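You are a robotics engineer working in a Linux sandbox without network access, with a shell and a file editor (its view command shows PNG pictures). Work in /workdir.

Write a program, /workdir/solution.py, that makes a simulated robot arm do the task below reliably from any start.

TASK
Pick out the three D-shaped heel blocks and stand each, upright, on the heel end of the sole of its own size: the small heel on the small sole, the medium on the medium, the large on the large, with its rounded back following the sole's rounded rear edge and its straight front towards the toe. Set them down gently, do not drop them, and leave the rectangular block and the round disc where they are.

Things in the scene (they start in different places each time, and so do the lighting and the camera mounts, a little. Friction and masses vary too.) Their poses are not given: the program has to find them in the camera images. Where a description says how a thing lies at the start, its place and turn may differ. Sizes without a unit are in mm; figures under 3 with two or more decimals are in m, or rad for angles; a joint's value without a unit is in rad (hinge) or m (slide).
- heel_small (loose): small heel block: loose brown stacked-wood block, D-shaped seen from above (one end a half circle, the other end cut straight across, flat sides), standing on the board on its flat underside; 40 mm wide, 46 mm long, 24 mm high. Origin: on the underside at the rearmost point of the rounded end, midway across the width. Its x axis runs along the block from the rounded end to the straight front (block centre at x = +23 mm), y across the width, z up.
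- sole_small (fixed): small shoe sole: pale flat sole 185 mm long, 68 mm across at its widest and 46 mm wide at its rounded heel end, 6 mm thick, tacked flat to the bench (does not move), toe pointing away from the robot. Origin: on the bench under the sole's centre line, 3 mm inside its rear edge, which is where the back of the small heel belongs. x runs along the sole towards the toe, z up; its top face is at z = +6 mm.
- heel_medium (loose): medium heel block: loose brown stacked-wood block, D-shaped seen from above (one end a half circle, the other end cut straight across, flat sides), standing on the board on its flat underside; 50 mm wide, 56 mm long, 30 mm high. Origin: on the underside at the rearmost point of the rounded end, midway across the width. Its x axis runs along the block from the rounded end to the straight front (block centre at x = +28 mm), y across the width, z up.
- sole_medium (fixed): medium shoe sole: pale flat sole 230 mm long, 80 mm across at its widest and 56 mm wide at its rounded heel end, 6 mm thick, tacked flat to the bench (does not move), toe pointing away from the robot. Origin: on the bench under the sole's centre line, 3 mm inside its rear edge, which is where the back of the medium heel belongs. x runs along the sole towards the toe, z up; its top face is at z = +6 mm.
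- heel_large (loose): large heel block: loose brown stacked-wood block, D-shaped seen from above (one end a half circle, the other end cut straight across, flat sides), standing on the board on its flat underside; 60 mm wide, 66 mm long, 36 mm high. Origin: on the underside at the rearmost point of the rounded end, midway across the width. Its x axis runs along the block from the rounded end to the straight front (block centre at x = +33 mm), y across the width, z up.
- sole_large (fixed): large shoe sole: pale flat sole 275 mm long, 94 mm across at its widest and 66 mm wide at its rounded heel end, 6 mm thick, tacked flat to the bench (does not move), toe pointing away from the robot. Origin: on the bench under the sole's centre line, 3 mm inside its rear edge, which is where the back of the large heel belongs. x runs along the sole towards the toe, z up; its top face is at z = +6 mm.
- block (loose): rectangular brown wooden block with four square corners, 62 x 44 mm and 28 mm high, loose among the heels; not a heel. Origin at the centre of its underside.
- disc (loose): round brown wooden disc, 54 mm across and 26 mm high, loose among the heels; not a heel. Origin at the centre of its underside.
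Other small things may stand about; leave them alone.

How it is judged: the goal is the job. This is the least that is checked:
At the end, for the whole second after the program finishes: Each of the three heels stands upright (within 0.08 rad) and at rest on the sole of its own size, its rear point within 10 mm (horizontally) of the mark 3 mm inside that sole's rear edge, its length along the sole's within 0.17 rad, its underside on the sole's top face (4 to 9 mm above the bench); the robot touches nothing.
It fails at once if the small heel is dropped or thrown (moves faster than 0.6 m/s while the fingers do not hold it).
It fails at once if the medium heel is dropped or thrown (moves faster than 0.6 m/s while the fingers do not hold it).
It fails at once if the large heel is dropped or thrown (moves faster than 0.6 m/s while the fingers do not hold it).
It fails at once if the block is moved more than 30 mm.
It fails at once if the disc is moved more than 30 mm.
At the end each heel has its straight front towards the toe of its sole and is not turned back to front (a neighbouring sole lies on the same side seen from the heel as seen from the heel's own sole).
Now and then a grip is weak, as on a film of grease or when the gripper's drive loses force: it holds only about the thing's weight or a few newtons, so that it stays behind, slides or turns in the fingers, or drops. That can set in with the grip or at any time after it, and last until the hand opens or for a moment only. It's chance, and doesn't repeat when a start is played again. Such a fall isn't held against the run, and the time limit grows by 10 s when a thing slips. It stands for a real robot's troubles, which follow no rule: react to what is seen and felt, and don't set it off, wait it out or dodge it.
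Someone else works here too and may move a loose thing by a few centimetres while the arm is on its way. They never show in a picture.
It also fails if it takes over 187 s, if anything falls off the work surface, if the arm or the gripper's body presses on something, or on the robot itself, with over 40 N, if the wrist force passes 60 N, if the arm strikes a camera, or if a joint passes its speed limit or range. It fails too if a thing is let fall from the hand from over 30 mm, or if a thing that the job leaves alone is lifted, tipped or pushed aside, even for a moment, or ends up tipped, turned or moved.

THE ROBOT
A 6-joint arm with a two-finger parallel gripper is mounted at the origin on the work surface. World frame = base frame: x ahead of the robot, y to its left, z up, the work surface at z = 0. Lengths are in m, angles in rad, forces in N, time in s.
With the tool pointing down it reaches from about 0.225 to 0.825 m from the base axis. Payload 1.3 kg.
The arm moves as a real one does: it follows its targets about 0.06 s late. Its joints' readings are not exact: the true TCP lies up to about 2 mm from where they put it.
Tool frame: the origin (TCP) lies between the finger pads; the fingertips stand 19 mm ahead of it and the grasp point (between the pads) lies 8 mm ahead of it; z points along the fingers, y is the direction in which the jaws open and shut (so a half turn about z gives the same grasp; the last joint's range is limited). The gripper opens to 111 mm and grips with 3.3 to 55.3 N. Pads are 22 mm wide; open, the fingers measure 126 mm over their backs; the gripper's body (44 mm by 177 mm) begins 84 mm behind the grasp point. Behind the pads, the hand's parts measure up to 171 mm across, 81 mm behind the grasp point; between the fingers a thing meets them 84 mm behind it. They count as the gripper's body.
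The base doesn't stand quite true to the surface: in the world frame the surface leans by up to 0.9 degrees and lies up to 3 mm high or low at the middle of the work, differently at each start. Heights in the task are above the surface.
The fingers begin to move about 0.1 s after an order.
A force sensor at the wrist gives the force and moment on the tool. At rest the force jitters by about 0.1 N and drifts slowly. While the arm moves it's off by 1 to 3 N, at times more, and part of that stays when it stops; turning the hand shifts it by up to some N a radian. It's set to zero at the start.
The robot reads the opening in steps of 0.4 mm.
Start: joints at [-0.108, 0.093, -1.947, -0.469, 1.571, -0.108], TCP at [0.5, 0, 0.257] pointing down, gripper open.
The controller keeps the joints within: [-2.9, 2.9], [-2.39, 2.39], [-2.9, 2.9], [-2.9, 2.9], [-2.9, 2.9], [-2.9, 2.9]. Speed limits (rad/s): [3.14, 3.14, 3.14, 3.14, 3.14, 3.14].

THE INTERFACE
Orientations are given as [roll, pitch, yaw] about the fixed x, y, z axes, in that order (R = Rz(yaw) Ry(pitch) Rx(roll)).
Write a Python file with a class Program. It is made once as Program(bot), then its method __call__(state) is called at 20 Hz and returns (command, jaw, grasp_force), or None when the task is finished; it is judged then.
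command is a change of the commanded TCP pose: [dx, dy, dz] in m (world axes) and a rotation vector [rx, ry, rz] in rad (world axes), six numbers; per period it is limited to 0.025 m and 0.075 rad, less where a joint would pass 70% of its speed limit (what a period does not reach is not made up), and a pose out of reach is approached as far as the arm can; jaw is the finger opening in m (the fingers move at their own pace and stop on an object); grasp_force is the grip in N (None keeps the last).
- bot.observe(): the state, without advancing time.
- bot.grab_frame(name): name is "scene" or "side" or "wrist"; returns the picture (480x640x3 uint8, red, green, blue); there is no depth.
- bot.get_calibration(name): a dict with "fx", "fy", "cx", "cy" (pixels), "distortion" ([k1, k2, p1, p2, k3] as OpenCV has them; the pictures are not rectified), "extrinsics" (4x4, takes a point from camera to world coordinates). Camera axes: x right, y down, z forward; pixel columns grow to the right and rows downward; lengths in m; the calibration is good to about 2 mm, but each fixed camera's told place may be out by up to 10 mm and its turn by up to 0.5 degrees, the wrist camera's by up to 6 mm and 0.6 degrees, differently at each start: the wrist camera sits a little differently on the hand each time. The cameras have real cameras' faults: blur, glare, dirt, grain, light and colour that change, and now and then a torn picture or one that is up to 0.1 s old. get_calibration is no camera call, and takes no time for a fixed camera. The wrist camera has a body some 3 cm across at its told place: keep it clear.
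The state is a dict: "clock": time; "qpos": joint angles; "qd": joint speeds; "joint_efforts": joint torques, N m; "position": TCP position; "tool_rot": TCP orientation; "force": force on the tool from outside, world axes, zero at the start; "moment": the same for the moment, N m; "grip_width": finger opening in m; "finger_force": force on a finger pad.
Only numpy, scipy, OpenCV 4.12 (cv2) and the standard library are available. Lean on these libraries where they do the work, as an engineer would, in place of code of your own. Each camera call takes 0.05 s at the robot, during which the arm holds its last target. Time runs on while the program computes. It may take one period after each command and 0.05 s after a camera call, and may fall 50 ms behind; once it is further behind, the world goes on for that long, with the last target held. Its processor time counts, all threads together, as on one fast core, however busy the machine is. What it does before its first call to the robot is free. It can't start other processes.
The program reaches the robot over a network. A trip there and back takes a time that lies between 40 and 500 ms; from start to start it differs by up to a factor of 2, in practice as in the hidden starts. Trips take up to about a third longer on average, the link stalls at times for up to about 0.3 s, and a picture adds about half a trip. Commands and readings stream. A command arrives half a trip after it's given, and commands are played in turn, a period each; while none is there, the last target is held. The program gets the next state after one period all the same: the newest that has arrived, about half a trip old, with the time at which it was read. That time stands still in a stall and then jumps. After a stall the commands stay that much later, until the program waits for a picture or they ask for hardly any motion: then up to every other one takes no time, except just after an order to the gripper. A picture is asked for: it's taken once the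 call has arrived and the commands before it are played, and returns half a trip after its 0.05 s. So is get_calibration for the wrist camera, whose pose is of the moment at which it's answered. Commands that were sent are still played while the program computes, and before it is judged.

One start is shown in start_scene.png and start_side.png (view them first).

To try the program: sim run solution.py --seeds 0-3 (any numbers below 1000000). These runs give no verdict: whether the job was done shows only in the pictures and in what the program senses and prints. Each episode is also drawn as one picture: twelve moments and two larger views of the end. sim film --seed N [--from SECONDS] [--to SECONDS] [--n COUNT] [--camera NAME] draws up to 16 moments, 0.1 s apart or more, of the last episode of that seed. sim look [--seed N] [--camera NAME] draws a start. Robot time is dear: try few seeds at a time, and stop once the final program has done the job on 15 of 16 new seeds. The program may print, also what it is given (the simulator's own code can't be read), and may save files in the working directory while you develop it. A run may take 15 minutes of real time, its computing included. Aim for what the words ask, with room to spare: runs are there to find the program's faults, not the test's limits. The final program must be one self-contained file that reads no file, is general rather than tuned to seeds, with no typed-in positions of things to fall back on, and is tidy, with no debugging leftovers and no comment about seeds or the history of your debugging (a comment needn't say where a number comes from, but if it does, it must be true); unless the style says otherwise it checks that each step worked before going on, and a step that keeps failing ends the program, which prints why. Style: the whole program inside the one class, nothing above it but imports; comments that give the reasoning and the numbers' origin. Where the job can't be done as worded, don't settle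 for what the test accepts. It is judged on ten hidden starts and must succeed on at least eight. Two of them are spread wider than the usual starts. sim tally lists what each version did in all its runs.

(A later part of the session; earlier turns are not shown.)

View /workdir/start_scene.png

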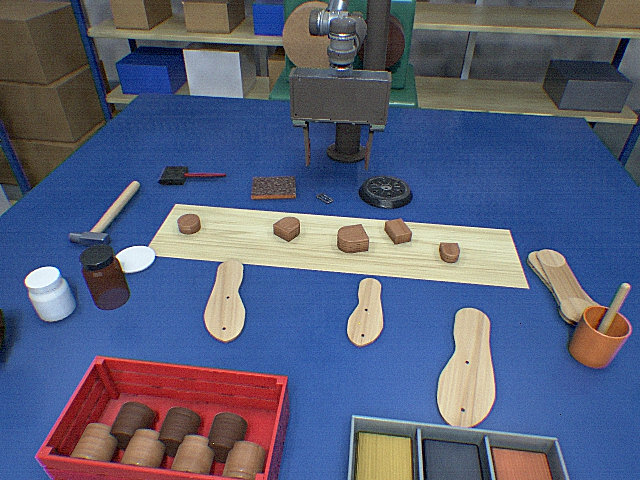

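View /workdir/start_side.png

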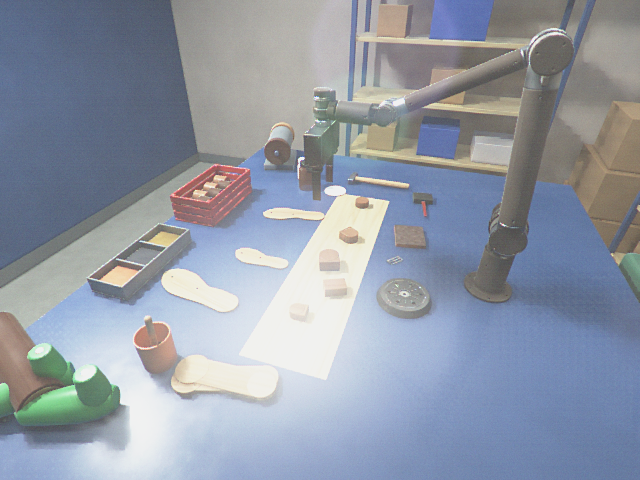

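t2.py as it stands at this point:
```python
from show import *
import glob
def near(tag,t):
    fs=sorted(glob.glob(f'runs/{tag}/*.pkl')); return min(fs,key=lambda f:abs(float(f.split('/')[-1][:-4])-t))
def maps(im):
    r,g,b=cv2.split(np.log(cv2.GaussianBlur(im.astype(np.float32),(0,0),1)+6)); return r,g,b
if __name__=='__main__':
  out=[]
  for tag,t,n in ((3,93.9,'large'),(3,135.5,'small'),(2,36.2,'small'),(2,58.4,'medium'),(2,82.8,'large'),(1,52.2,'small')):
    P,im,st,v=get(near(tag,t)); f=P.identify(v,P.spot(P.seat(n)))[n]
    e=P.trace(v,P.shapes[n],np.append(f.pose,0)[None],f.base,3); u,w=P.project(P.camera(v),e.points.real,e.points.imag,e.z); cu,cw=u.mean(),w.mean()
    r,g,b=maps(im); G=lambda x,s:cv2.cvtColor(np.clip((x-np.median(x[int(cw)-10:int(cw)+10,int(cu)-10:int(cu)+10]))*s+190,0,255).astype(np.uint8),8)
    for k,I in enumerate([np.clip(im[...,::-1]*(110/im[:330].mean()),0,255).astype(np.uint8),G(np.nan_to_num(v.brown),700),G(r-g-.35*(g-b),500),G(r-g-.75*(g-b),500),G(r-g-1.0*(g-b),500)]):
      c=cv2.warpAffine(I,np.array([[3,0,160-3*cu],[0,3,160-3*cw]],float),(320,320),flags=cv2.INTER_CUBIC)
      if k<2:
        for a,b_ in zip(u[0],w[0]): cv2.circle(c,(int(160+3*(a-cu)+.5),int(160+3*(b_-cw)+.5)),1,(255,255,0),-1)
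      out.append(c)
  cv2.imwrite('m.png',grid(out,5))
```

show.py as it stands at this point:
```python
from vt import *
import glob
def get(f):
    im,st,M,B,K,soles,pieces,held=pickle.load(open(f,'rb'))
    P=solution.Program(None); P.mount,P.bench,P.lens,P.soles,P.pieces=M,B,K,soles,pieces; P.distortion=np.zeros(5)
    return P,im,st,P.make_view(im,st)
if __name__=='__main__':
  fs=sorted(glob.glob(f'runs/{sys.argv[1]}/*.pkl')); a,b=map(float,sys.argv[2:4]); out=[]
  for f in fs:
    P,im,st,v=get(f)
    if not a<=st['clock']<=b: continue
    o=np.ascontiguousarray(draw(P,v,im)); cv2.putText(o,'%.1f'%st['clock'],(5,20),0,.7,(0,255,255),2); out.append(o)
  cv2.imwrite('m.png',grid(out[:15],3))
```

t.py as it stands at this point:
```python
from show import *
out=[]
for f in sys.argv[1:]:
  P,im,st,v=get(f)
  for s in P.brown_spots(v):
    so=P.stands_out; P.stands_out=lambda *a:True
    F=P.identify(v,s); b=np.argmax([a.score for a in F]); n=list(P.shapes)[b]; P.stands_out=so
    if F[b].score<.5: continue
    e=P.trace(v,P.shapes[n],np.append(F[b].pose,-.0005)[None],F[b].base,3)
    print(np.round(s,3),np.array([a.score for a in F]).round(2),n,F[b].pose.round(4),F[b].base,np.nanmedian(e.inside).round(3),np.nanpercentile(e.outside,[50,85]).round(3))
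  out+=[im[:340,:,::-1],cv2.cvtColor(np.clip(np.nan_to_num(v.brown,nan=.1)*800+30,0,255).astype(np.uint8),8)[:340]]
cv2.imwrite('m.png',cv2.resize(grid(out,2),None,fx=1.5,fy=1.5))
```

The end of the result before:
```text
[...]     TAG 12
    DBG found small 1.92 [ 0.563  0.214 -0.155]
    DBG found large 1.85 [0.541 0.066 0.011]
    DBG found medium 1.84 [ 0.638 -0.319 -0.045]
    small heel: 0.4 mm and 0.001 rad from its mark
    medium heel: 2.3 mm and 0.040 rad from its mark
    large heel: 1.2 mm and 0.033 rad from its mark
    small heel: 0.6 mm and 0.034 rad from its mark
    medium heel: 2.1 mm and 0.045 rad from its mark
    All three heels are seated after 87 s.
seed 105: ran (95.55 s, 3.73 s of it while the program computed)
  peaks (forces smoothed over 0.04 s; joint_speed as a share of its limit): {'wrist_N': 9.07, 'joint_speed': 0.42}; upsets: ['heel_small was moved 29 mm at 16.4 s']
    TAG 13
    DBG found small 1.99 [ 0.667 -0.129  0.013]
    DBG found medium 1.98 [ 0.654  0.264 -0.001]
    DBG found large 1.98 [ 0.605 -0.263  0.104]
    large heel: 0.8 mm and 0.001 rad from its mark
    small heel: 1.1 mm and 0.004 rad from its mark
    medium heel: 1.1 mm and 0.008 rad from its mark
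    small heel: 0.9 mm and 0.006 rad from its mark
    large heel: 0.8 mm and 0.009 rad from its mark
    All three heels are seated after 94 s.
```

```bash
cd /workdir; awk '/^seed 101: /,/^seed 104: /' log1.txt | grep -v -E "found|touch|grip [a-z]* [0-9]"
```

```bash
cd /workdir; sim film --seed 103 --from 45 --to 52 --n 12 --camera side; cat > t5.py <<'E'
from t2 import *
out=[]
for tag,t,n in eval(sys.argv[1]):
    P,im,st,v=get(near(tag,t)); f=P.identify(v,P.spot(P.seat(n)))[n]; P.refit_sole(v,n)
    e=P.trace(v,P.shapes[n],np.append(f.pose,0)[None],f.base,3); u,w=P.project(P.camera(v),e.points.real,e.points.imag,e.z); cu,cw=u.mean(),w.mean()-15
    e=P.trace(v,P.sole_shapes[n],np.append(P.soles[n],0)[None],0,3); u2,w2=P.project(P.camera(v),e.points.real,e.points.imag,e.z)
    for k,I in enumerate([np.clip(im[...,::-1]*(110/im[:330].mean()),0,255).astype(np.uint8),cv2.cvtColor(np.clip(np.nan_to_num(v.brown)*900+30,0,255).astype(np.uint8),8)]):
      c=cv2.warpAffine(I,np.array([[3.5,0,240-3.5*cu],[0,3.5,240-3.5*cw]],float),(480,480),flags=cv2.INTER_CUBIC)
      for U,W,col in ((u,w,(255,255,0)),(u2,w2,(0,255,0))):
        for a,b_ in zip(U[0],W[0]): cv2.circle(c,(int(240+3.5*(a-cu)+.5),int(240+3.5*(b_-cw)+.5)),1,col,-1)
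      out.append(c)
cv2.imwrite('m.png',grid(out,4))
E
ls runs/8 runs/9 runs/10 | tr '\n' ' '
```

```text
seed 101: ran (129.34 s, 5.03 s of it while the program computed)
  peaks (forces smoothed over 0.04 s; joint_speed as a share of its limit): {'wrist_N': 9.81, 'joint_speed': 0.45}
  printed:
    TAG 8
    DBG calib [-3.1 -2.8 -1.2  0.5  4.2 -7.7 -0.1 -4.1 -1.5  1.3] 1.009 0.64 827
    DBG inspect large 16.3 [ 0.481  -0.256   5.5273] 0.81
    DBG close large [0.005 0.    0.   ] 0.01 [ 1.  -0.1 12.9] 0.91 1.0
    DBG inhand large [-0.1  0.6 -6. ] 0.8 0.45 18.0
    DBG sole large [ 0.9  2.  -5.5] 0.98 0.8
    DBG down large 33.9 expected 37.4 off [ 2.1  0.1  0.  -5.6] [-0.5  0.2  7. ]
    DBG inspect large 37.1 [0.5511 0.3261 0.1137] 0.89
    DBG sole large [-0.7  0.6 -3.5] 0.99 0.88
    DBG err [ 1.  -0.8 32.7]
    large heel: 2.1 mm and 0.033 rad from its mark
    DBG inspect medium 40.0 [0.4087 0.3399 1.0898] 0.93
    DBG close medium [0.005 0.    0.   ] 0.01 [ 1.   0.1 -4.8] 0.92 1.0
    DBG inhand medium [  0.4  -0.1 -17.8] 0.68 0.54 18.0
    DBG sole medium [-0.6 -0.   1.1] 0.92 1.0
    DBG down medium 55.6 expected 35.9 off [ 2.4  0.5 -0.   1.1] [ 0.4 -0.7  8.5]
    DBG inspect medium 59.1 [ 0.5025  0.0525 -0.0179] 0.88
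    DBG sole medium [-0.8  0.1 -0.2] 0.93 1.0
    DBG err [-0.9  1.3 34. ]
    medium heel: 1.0 mm and 0.034 rad from its mark
    DBG inspect small 62.4 [ 0.369  -0.2251  0.8971] 0.93
    DBG close small [0.005 0.    0.   ] 0.01 [ 2.3  0.8 10.8] 0.95 1.0
    DBG inhand small [ -1.4   0.2 -25.8] 0.89 0.55 18.0
    DBG sole small [-0.8  0.3 -3.4] 0.99 1.0
    DBG down small 77.7 expected 34.4 off [ 2.3 -0.3  0.   4.5] [ 1.1 -0.3  7.3]
    DBG inspect small 81.2 [ 0.6575 -0.2411  0.1188] 0.91
    DBG sole small [-0.9  0.2 -1.7] 0.99 1.0
    DBG err [-0.7  0.7 76.3]
    small heel: 1.2 mm and 0.076 rad from its mark
    DBG inspect small 82.8 [ 0.6578 -0.2421  0.1174] 0.88
    DBG close small [0.005 0.    0.   ] 0.01 [0.3 0.7 0.3] 0.91 1.0
    DBG inhand small [ -0.4   0.8 -46. ] 0.89 0.57 17.9
    DBG sole small [ 0.7 -0.1 -1.1] 0.99 1.0
    DBG down small 96.5 expected 34.4 off [ 1.9 -0.7  0.   0.8] [0.3 0.  6.9]
    DBG inspect small 100.0 [ 0.6598 -0.2424  0.0997] 0.89
    DBG sole small [-0.7  0.1  0.4] 0.99 1.0
    DBG err [ 1.6 -0.6 57.9]
    small heel: 2.6 mm and 0.058 rad from its mark
    DBG inspect medium 103.1 [0.5031 0.0519 0.0279] 0.93
    DBG sole medium [ 0.4 -0.2 -1.5] 0.93 1.0
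    DBG err [-0.7  0.9 81.3]
    medium heel: 1.5 mm and 0.081 rad from its mark
    DBG inspect large 107.3 [0.5517 0.3263 0.112 ] 0.9
    DBG sole large [ 0.3  0.2 -0.6] 0.99 0.86
    DBG err [ 1.3 -0.9 31.6]
    large heel: 2.3 mm and 0.032 rad from its mark
    DBG inspect medium 110.2 [0.5034 0.0517 0.0204] 0.94
    DBG close medium [0.005 0.    0.   ] 0.01 [ 0.7  0.8 -2.5] 0.96 1.0
    DBG inhand medium [ -0.8  -0.9 -70.4] 0.75 0.48 17.9
    DBG sole medium [ 0.3 -0.1  0.8] 0.92 1.0
    DBG down medium 124.0 expected 35.9 off [2.3 0.3 0.  0.4] [0.8 0.1 8.4]
    DBG inspect medium 127.5 [0.5045 0.0522 0.012 ] 0.93
    DBG sole medium [-0.9  0.3  0.7] 0.93 1.0
    DBG err [ 1.3  1.  63.9]
    medium heel: 1.5 mm and 0.064 rad from its mark
    All three heels are seated after 128 s.
seed 102: ran (134.51 s, 4.42 s of it while the program computed)
  peaks (forces smoothed over 0.04 s; joint_speed as a share of its limit): {'wrist_N': 8.63, 'joint_speed': 0.44}; upsets: ['heel_small was moved 26 mm at 8.5 s']
  printed:
    TAG 10
    DBG calib [-0.5  2.5 -2.3 -5.7 -0.1 -4.6 -0.9  2.1  6.3  0.8] 1.0021 0.53 880
    DBG inspect large 25.8 [0.3753 0.3077 0.1493] 0.92
    DBG close large [0.005 0.    0.   ] 0.01 [ 0.9 -0.2 18.4] 0.91 1.0
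    DBG inhand large [-0.1  0.5  2. ] 0.99 0.38 18.0
    DBG sole large [-4.1  6.8 13.5] 0.94 0.8
    DBG down large 41.2 expected 37.4 off [ 0.  -0.  -0.1 -0.3] [-0.3  0.6  1.9]
    DBG inspect large 44.9 [ 0.5671  0.3112 -0.0497] 0.88
    DBG sole large [ -0.3  -3.6 -14.2] 0.98 0.85
    DBG err [-2.7  3.6 10.5]
    large heel: 4.2 mm and 0.010 rad from its mark
    DBG inspect large 46.7 [ 0.5684  0.3106 -0.0407] 0.95
    DBG close large [0.005 0.    0.   ] 0.01 [-0.6  2.   1.3] 0.87 1.0
    DBG inhand large [1.  0.5 3.2] 0.99 0.38 17.9
    DBG sole large [ 1.9 -1.  -1.7] 0.98 0.78
    DBG down large 62.1 expected 37.3 off [ 2.7 -0.2  0.  -6. ] [1.2 1.1 7.6]
    DBG inspect large 67.0 [ 0.5736  0.3028 -0.0581] 0.9
    DBG sole large [-0.1 -0.1 -0.1] 0.98 0.84
    DBG err [ 2.5 -3.3  3.9]
    large heel: 4.2 mm and 0.004 rad from its mark
    DBG inspect small 71.7 [0.5359 0.0033 2.4078] 0.94
    DBG close small [0.005 0.    0.   ] 0.01 [  2.1  -1.3 -39.9] 0.77 1.0
    DBG jaw 77.73 40.1 2.3
    DBG jaw 77.88 40.1 1.9
    DBG jaw 78.13 40.1 1.9
    small heel at 79 s: the grip is poor (40 mm, 2 N)
    DBG inspect small 81.9 [0.5368 0.0057 2.3761] 0.91
    DBG close small [0.005 0.    0.   ] 0.01 [ -1.8   2.7 -27.5] 0.93 1.0
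    DBG inhand small [ 3.1  0.  10.8] 0.88 0.61 18.0
    DBG sole small [-0.7  1.8  1.3] 0.98 1.0
    DBG down small 99.3 expected 34.4 off [2.  0.5 0.  5.5] [0.6 0.2 6.7]
    DBG inspect small 102.7 [ 0.7111  0.0701 -0.1021] 0.85
    DBG sole small [-0.6  1.   0.2] 0.99 1.0
    DBG err [ -2.    0.5 -25.1]
    small heel: 2.2 mm and 0.025 rad from its mark
    DBG inspect medium 106.8 [ 0.425  -0.1627  4.3119] 0.96
    DBG close medium [0.005 0.    0.   ] 0.01 [ 0.4 -0.1  6.4] 0.93 1.0
    DBG inhand medium [  1.    0.3 -11.8] 0.86 0.41 18.0
    DBG sole medium [-0.  -0.3  0.2] 0.97 1.0
    DBG down medium 123.5 expected 35.9 off [ 2.  -0.7 -0.1 -4.2] [ 0.1 -0.2  7.1]
    DBG inspect medium 127.1 [ 0.6936 -0.1564  0.0198] 0.9
    DBG sole medium [-0.6 -0.5  1.2] 0.97 1.0
    DBG err [-0.4  0.4  4.5]
    medium heel: 0.4 mm and 0.005 rad from its mark
    DBG inspect small 129.8 [ 0.7113  0.0691 -0.0932] 0.87
    DBG sole small [ 0.3 -0.6 -3.9] 0.99 1.0
    DBG err [ -2.1   0.2 -12.2]
    small heel: 2.2 mm and 0.012 rad from its mark
    DBG inspect large 132.8 [ 0.5738  0.3027 -0.0578] 0.92
    DBG sole large [-0.1  0.   0.7] 0.98 0.84
    DBG err [ 2.8 -3.4  3.4]
    large heel: 4.5 mm and 0.003 rad from its mark
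    All three heels are seated after 133 s.
seed 103: ran (127.24 s, 4.05 s of it while the program computed)
  peaks (forces smoothed over 0.04 s; joint_speed as a share of its limit): {'wrist_N': 9.26, 'joint_speed': 0.35}; upsets: ['heel_small was moved 18 mm at 5.0 s']
  printed:
    TAG 9
    DBG calib [-3.1 -1.2 -1.2  1.2  2.4 -8.1 -0.2 -5.7 -4.   0.9] 1.0082 0.54 742
    DBG inspect small 16.9 [0.5821 0.1693 0.3529] 0.85
    DBG close small [0.005 0.    0.   ] 0.01 [ 0.6  0.  15.7] 0.82 1.0
    DBG inhand small [ 0.8 -1.2  0.8] 0.98 0.57 18.0
    DBG sole small [-0.3 -2.1 -5.4] 0.94 1.0
    DBG down small 32.7 expected 34.3 off [ 2.2 -0.8 -0.  -0.2] [0.8 0.2 8.9]
    DBG inspect small 36.1 [ 0.5171 -0.1453  0.1537] 0.96
    DBG sole small [-0.1 -0.   3.6] 0.95 1.0
    DBG err [ 0.2 -0.9 12.2]
    small heel: 1.2 mm and 0.012 rad from its mark
    DBG inspect medium 42.1 [ 0.4578 -0.416   2.8133] 0.94
    DBG close medium [0.005 0.    0.   ] 0.01 [ 1.5  0.  -0.6] 0.94 1.0
    medium heel at 48 s: it slipped from the fingers
    DBG jaw 49.27 0.4 0.0
    DBG inspect medium 53.1 [ 0.4568 -0.4133  2.8159] 0.94
    DBG close medium [0.005 0.    0.   ] 0.01 [1.7 0.4 9. ] 0.93 1.0
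    DBG inhand medium [ 0.5 -1.6  3.5] 0.81 0.52 18.0
    DBG sole medium [-4.7  4.9 14.6] 0.96 1.0
    DBG down medium 70.1 expected 35.8 off [1.7 0.8 0.  4.2] [0.7 0.4 5.2]
    DBG inspect medium 73.4 [0.6626 0.3223 0.0865] 0.9
    DBG sole medium [  1.   -3.9 -13.9] 0.99 1.0
    DBG err [-5.1  4.5 34.1]
    medium heel: 6.2 mm and 0.034 rad from its mark
    DBG inspect medium 74.9 [0.6628 0.3235 0.0815] 0.95
    DBG close medium [0.005 0.    0.   ] 0.01 [ 1.5 -1.  -1.4] 0.96 1.0
    DBG inhand medium [ 0.4 -1.  -5.4] 0.94 0.45 18.0
    DBG sole medium [ 0.6 -0.1  0.9] 0.97 1.0
    DBG down medium 89.1 expected 35.8 off [1.9 1.  0.  0.5] [1.  0.9 5.3]
    DBG inspect medium 92.5 [0.6731 0.3114 6.3292] 0.92
    DBG sole medium [ 1.7 -3.4 -9. ] 0.99 1.0
    DBG err [ 2.6 -3.2  1.7]
    medium heel: 4.1 mm and 0.002 rad from its mark
    DBG inspect large 96.2 [0.3646 0.3803 3.4547] 0.93
    DBG close large [ 0.     0.    -1.571] 0.01 [ 0.2 -0.2 18. ] 0.9 1.0
    DBG inhand large [ -1.1  -0.2 -14.9] 0.99 0.45 18.0
    DBG sole large [-2.7  1.5 -1.3] 0.89 0.89
    DBG down large 114.2 expected 37.3 off [ 1.7 -0.5  0.   3. ] [-0.8 -0.4  5.6]
    DBG inspect large 119.3 [ 0.6415 -0.0096  0.0903] 0.88
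    DBG sole large [ 1.4 -1.  -3.4] 0.98 0.85
    DBG err [-2.  -1.1 -3. ]
    large heel: 2.2 mm and 0.003 rad from its mark
    DBG inspect small 121.6 [ 0.5175 -0.145   0.1347] 0.98
    DBG sole small [ 0.3 -0.1  2.3] 0.96 1.0
    DBG err [ 0.3 -0.6 -9.2]
    small heel: 0.5 mm and 0.009 rad from its mark
    DBG inspect medium 125.6 [0.6718 0.3141 6.3484] 0.9
    DBG sole medium [-1.   2.1  7.4] 0.99 1.0
    DBG err [ 2.3 -2.7 13.5]
    medium heel: 3.9 mm and 0.014 rad from its mark
    All three heels are seated after 126 s.
seed 104: ran (88.74 s, 3.62 s of it while the program computed)
```

```text
picture: /workdir/pics/part_0_103.png
runs/10: 0002.0.pkl 0003.8.pkl 0007.2.pkl 0012.7.pkl 0017.4.pkl 0019.8.pkl 0022.5.pkl 0025.8.pkl 0028.1.pkl 0035.0.pkl 0044.9.pkl 0046.7.pkl 0049.0.pkl 0055.7.pkl 0067.0.pkl 0071.7.pkl 0074.0.pkl 0081.9.pkl 0084.3.pkl 0093.2.pkl 0102.7.pkl 0106.8.pkl 0109.2.pkl 0117.4.pkl 0127.1.pkl 0129.8.pkl 0132.8.pkl  runs/8: 0001.9.pkl 0003.6.pkl 0007.0.pkl 0012.2.pkl 0016.3.pkl 0018.6.pkl 0027.8.pkl 0037.1.pkl 0040.0.pkl 0042.2.pkl 0049.9.pkl 0059.1.pkl 0062.4.pkl 0064.5.pkl 0072.1.pkl 0081.2.pkl 0082.8.pkl 0084.9.pkl 0090.4.pkl 0100.0.pkl 0103.1.pkl 0107.3.pkl 0110.2.pkl 0112.5.pkl 0117.9.pkl 0127.5.pkl  runs/9: 0001.7.pkl 0003.4.pkl 0006.6.pkl 0011.8.pkl 0016.9.pkl 0019.0.pkl 0026.4.pkl 0036.1.pkl 0042.1.pkl 0044.2.pkl 0051.3.pkl 0053.1.pkl 0055.2.pkl 0065.4.pkl 0073.4.pkl 0074.9.pkl 0077.0.pkl 0083.1.pkl 0092.5.pkl 0096.2.pkl 0098.3.pkl 0107.8.pkl 0119.3.pkl 0121.6.pkl 0125.6.pkl
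```

View /workdir/pics/part_0_103.png

```bash
cd /workdir; grep -B2 -A0 "DBG down" log1.txt | grep -E "touch|down" | cut -c1-90; python3 show.py 10 0 36; python3 t.py runs/10/0002.0.pkl >/dev/null; python3 show.py 10 0 36
```

View /workdir/m.png

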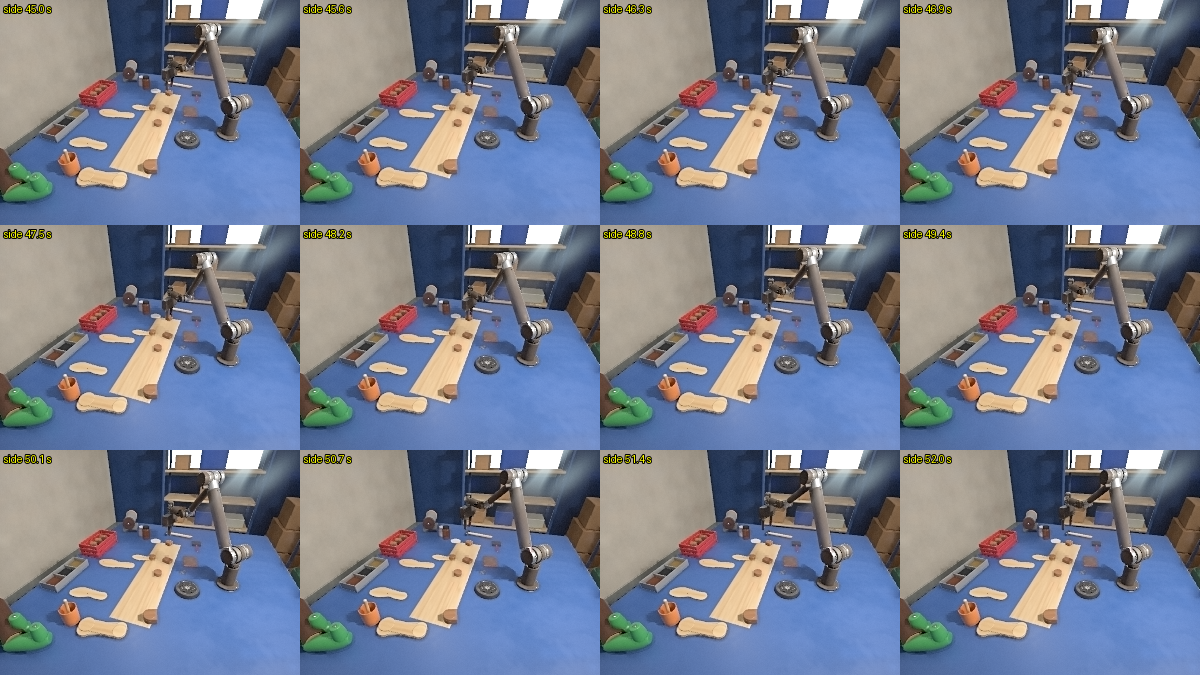

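```text
    DBG touch 37.8 33.6 11.0
    DBG down large 31.7 expected 37.4 off [ 2.6 -0.4  0.  -0.1] [2.4 0.1 7.8]
    DBG touch 37.4 33.4 8.4
    DBG down medium 56.7 expected 35.9 off [ 1.9  0.5  0.  -0.3] [0.3 0.6 6.4]
    DBG touch 32.7 28.7 11.0
    DBG down small 82.9 expected 34.4 off [ 2.  -1.1 -0.   9.3] [-0.8  1.1  9.5]
    DBG touch 34.2 30.1 10.3
    DBG down small 104.2 expected 34.3 off [ 2.1 -1.3  0.  -0.4] [ 0.6 -0.3  9. ]
    DBG touch 37.3 33.6 8.8
    DBG down large 33.9 expected 37.4 off [ 2.1  0.1  0.  -5.6] [-0.5  0.2  7. ]
    DBG touch 37.7 34.1 10.0
    DBG down medium 55.6 expected 35.9 off [ 2.4  0.5 -0.   1.1] [ 0.4 -0.7  8.5]
    DBG touch 37.8 33.2 7.8
    DBG down small 77.7 expected 34.4 off [ 2.3 -0.3  0.   4.5] [ 1.1 -0.3  7.3]
    DBG touch 34.4 30.4 8.2
    DBG down small 96.5 expected 34.4 off [ 1.9 -0.7  0.   0.8] [0.3 0.  6.9]
    DBG touch 35.8 32.4 10.1
    DBG down medium 124.0 expected 35.9 off [2.3 0.3 0.  0.4] [0.8 0.1 8.4]
    DBG touch 35.0 34.4 2.7
    DBG down large 41.2 expected 37.4 off [ 0.  -0.  -0.1 -0.3] [-0.3  0.6  1.9]
    DBG touch 37.3 32.8 9.5
    DBG down large 62.1 expected 37.3 off [ 2.7 -0.2  0.  -6. ] [1.2 1.1 7.6]
    DBG touch 35.9 31.9 7.7
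    DBG down small 99.3 expected 34.4 off [2.  0.5 0.  5.5] [0.6 0.2 6.7]
    DBG touch 37.5 33.2 8.0
    DBG down medium 123.5 expected 35.9 off [ 2.  -0.7 -0.1 -4.2] [ 0.1 -0.2  7.1]
    DBG touch 32.1 28.6 9.7
    DBG down small 32.7 expected 34.3 off [ 2.2 -0.8 -0.  -0.2] [0.8 0.2 8.9]
    DBG touch 41.5 37.6 7.6
    DBG down medium 70.1 expected 35.8 off [1.7 0.8 0.  4.2] [0.7 0.4 5.2]
    DBG touch 35.6 31.3 8.1
    DBG down medium 89.1 expected 35.8 off [1.9 1.  0.  0.5] [1.  0.9 5.3]
    DBG touch 35.1 32.1 8.2
    DBG down large 114.2 expected 37.3 off [ 1.7 -0.5  0.   3. ] [-0.8 -0.4  5.6]
    DBG touch 34.2 30.9 7.9
    DBG down small 31.6 expected 34.4 off [ 1.8  0.7  0.  -0.2] [ 0.6 -0.   6.6]
    DBG touch 36.0 31.9 8.1
    DBG down medium 55.0 expected 35.9 off [ 1.8 -0.7  0.   0.6] [ 0.6 -0.1  6.4]
    DBG touch 37.5 34.0 9.6
    DBG down large 78.0 expected 37.3 off [ 2.1  0.3  0.  -0.5] [ 0.9 -0.   7.3]
    DBG touch 37.2 32.4 10.0
    DBG down large 35.8 expected 37.4 off [2.7 0.  0.  0.1] [ 1.7 -0.8  7.7]
    DBG touch 33.9 29.4 8.5
    DBG down small 60.3 expected 34.4 off [ 2.3 -0.   0.   0.4] [ 1.8 -0.4  7. ]
    DBG touch 38.2 34.2 7.4
    DBG down medium 84.5 expected 35.9 off [1.9 0.6 0.  2.1] [1.1 0.3 5.6]
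Traceback (most recent call last):
  File "/workdir/t.py", line 7, in <module>
    F=P.identify(v,s); b=np.argmax([a.score for a in F]); n=list(P.shapes)[b]; P.stands_out=so
                                    ^^^^^^^
AttributeError: 'str' object has no attribute 'score'
```

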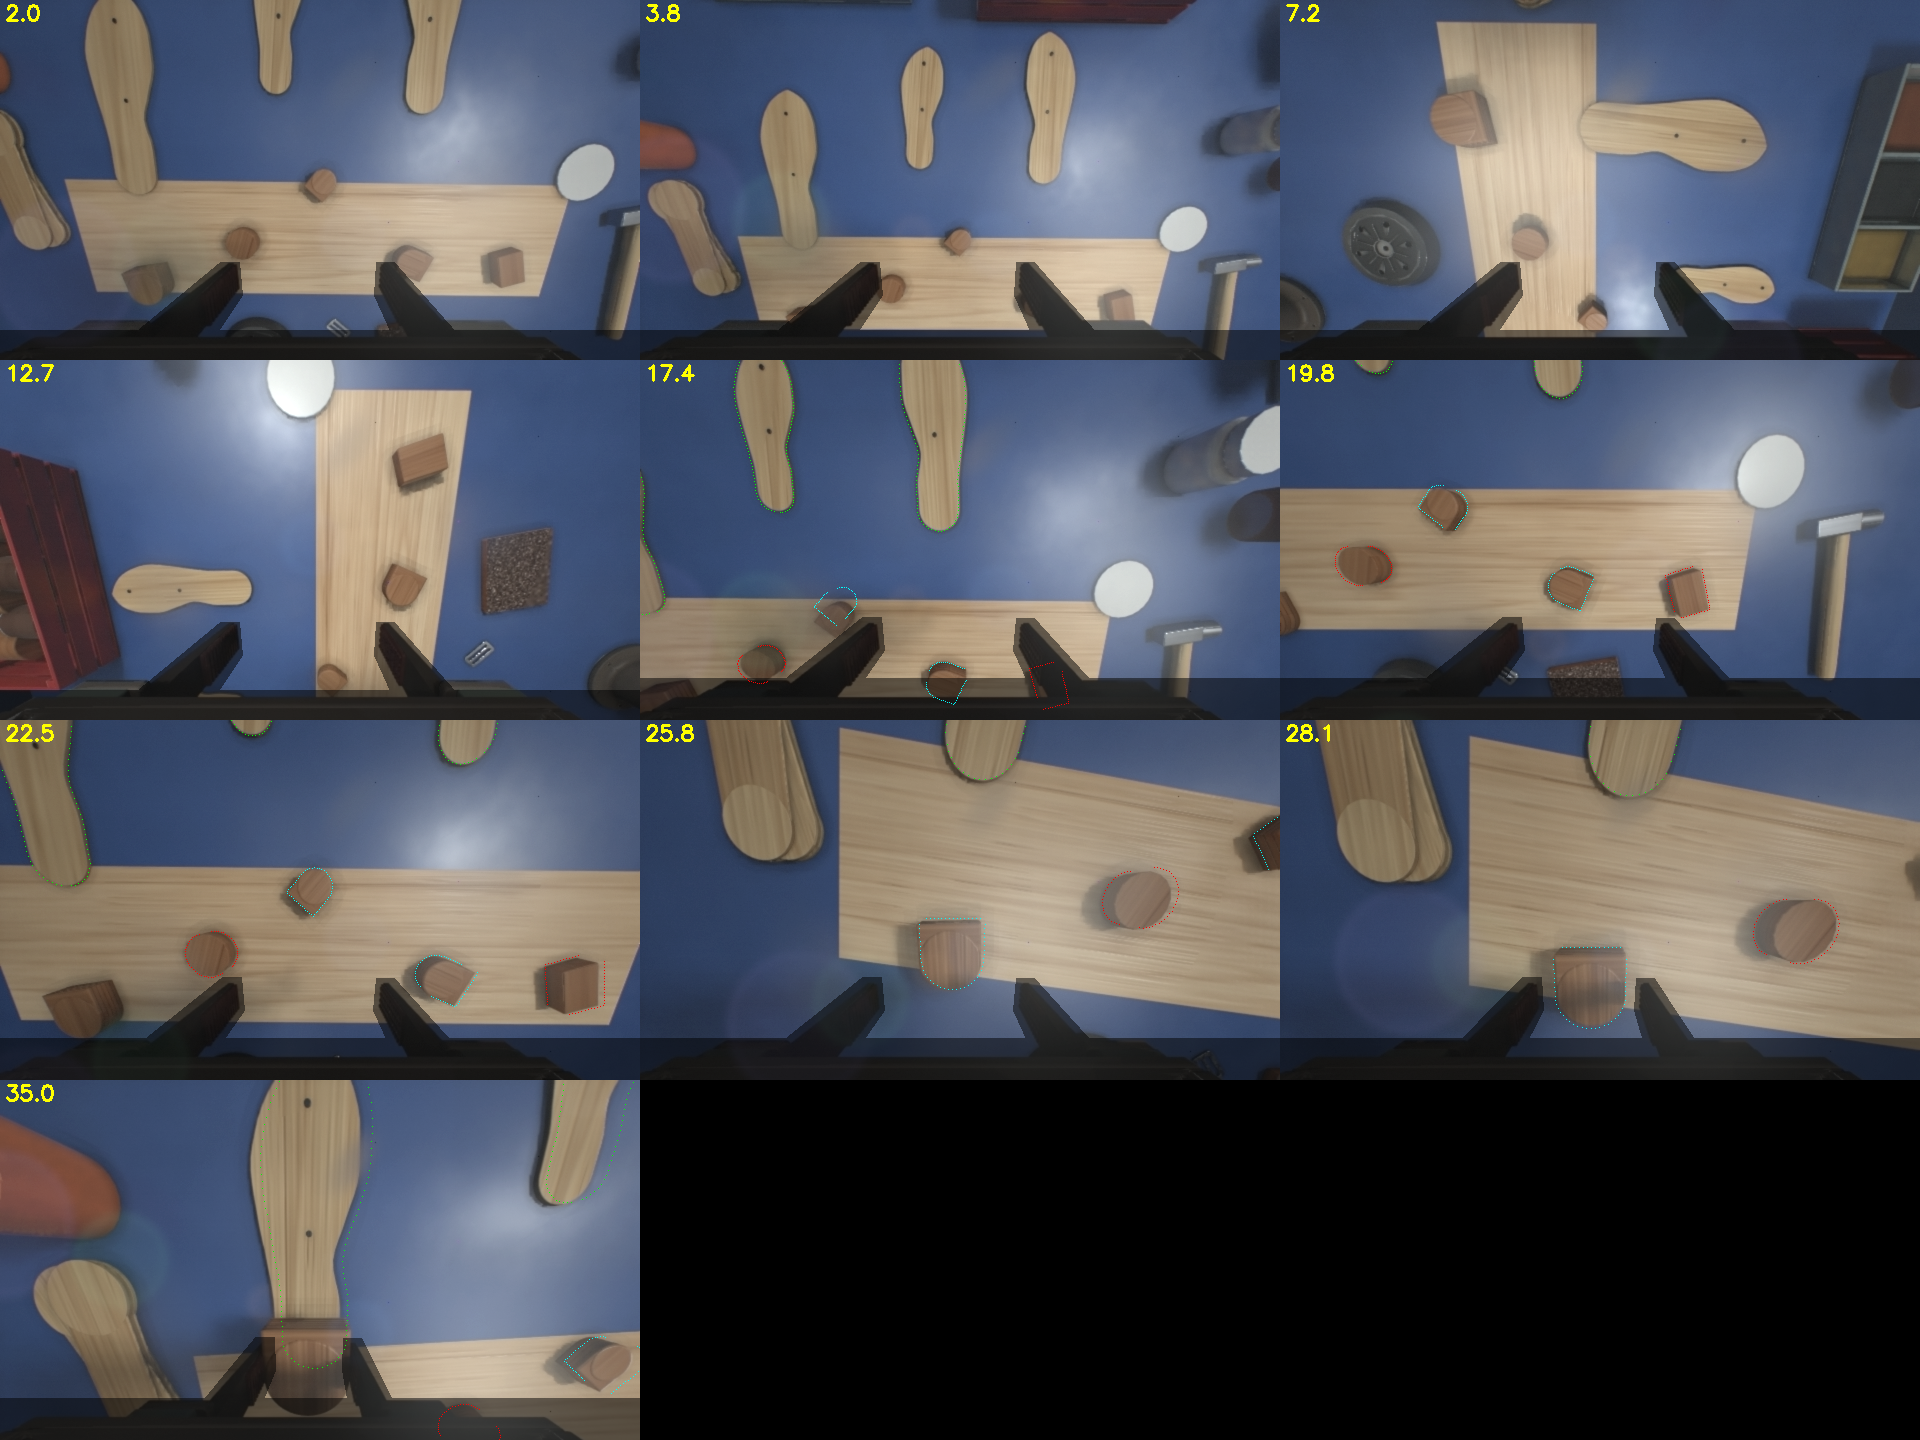

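```bash
cd /workdir; cat > t6.py <<'E'
from show import *
import os
# every survey view of every run: is each clearly visible piece found?
from types import SimpleNamespace
miss=0;tot=0
for tag in sorted(map(int,os.listdir('runs'))):
  fs=sorted(glob.glob(f'runs/{tag}/*.pkl')); Q=get(fs[4])[0]
  for f in fs[5:9]:
    for k,p in get(f)[0].pieces.items(): Q.pieces.setdefault(k,p)
  truth=Q.pieces
  for f in fs[:4]:
    _,im,st,_=get(f); v=Q.make_view(im,st); Q.pieces={}; d=Q.detect(v)
    for n,p in truth.items():
      r=Q.fit(v,Q.shapes[n],p.pose,0,(6,4,3))
      if r.seen<.95 or n=='small' and r.score<.5: continue
      tot+=1
      if n not in d or abs(Q.spot(d[n].pose-p.pose))>.012:
        miss+=1; sp=Q.brown_spots(v)
        print(f,n,'track',round(r.score,2),Q.stands_out(v,Q.shapes[n],r),'spot dist',abs(sp-Q.spot(r.pose)).min().round(3) if len(sp) else None,len(sp),'as',Q.names_at(d,r),'elsewhere' if n in d else '')
    for n,p in d.items():
      if n in truth and abs(Q.spot(truth[n].pose-p.pose))>.045: print('   FALSE',f,n,p.pose.round(3),round(p.score,2))
print(miss,tot)
E
OMP_NUM_THREADS=1 python3 t6.py
```

```text
runs/1/0003.2.pkl block track 0.53 True spot dist 0.02 5 as [] 
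runs/2/0001.7.pkl small track 0.73 True spot dist 0.002 12 as ['small'] elsewhere
runs/2/0001.7.pkl block track 0.99 False spot dist 0.022 12 as [] 
   FALSE runs/3/0003.7.pkl small [0.432 0.317 0.196] 0.87
   FALSE runs/3/0007.1.pkl small [0.44  0.002 0.227] 0.79
runs/6/0003.6.pkl small track 0.61 True spot dist 0.002 4 as [] 
   FALSE runs/6/0003.6.pkl block [0.537 0.193 1.612] 0.88
runs/7/0003.2.pkl small track 0.89 True spot dist 0.003 6 as ['small'] elsewhere
runs/9/0001.7.pkl small track 0.92 True spot dist 0.002 10 as ['small'] elsewhere
runs/9/0003.4.pkl small track 0.92 True spot dist 0.001 5 as ['small'] elsewhere
runs/10/0002.0.pkl large track 0.45 True spot dist 0.02 7 as [] 
runs/10/0007.2.pkl large track 0.68 True spot dist 0.013 3 as [] 
9 146
```

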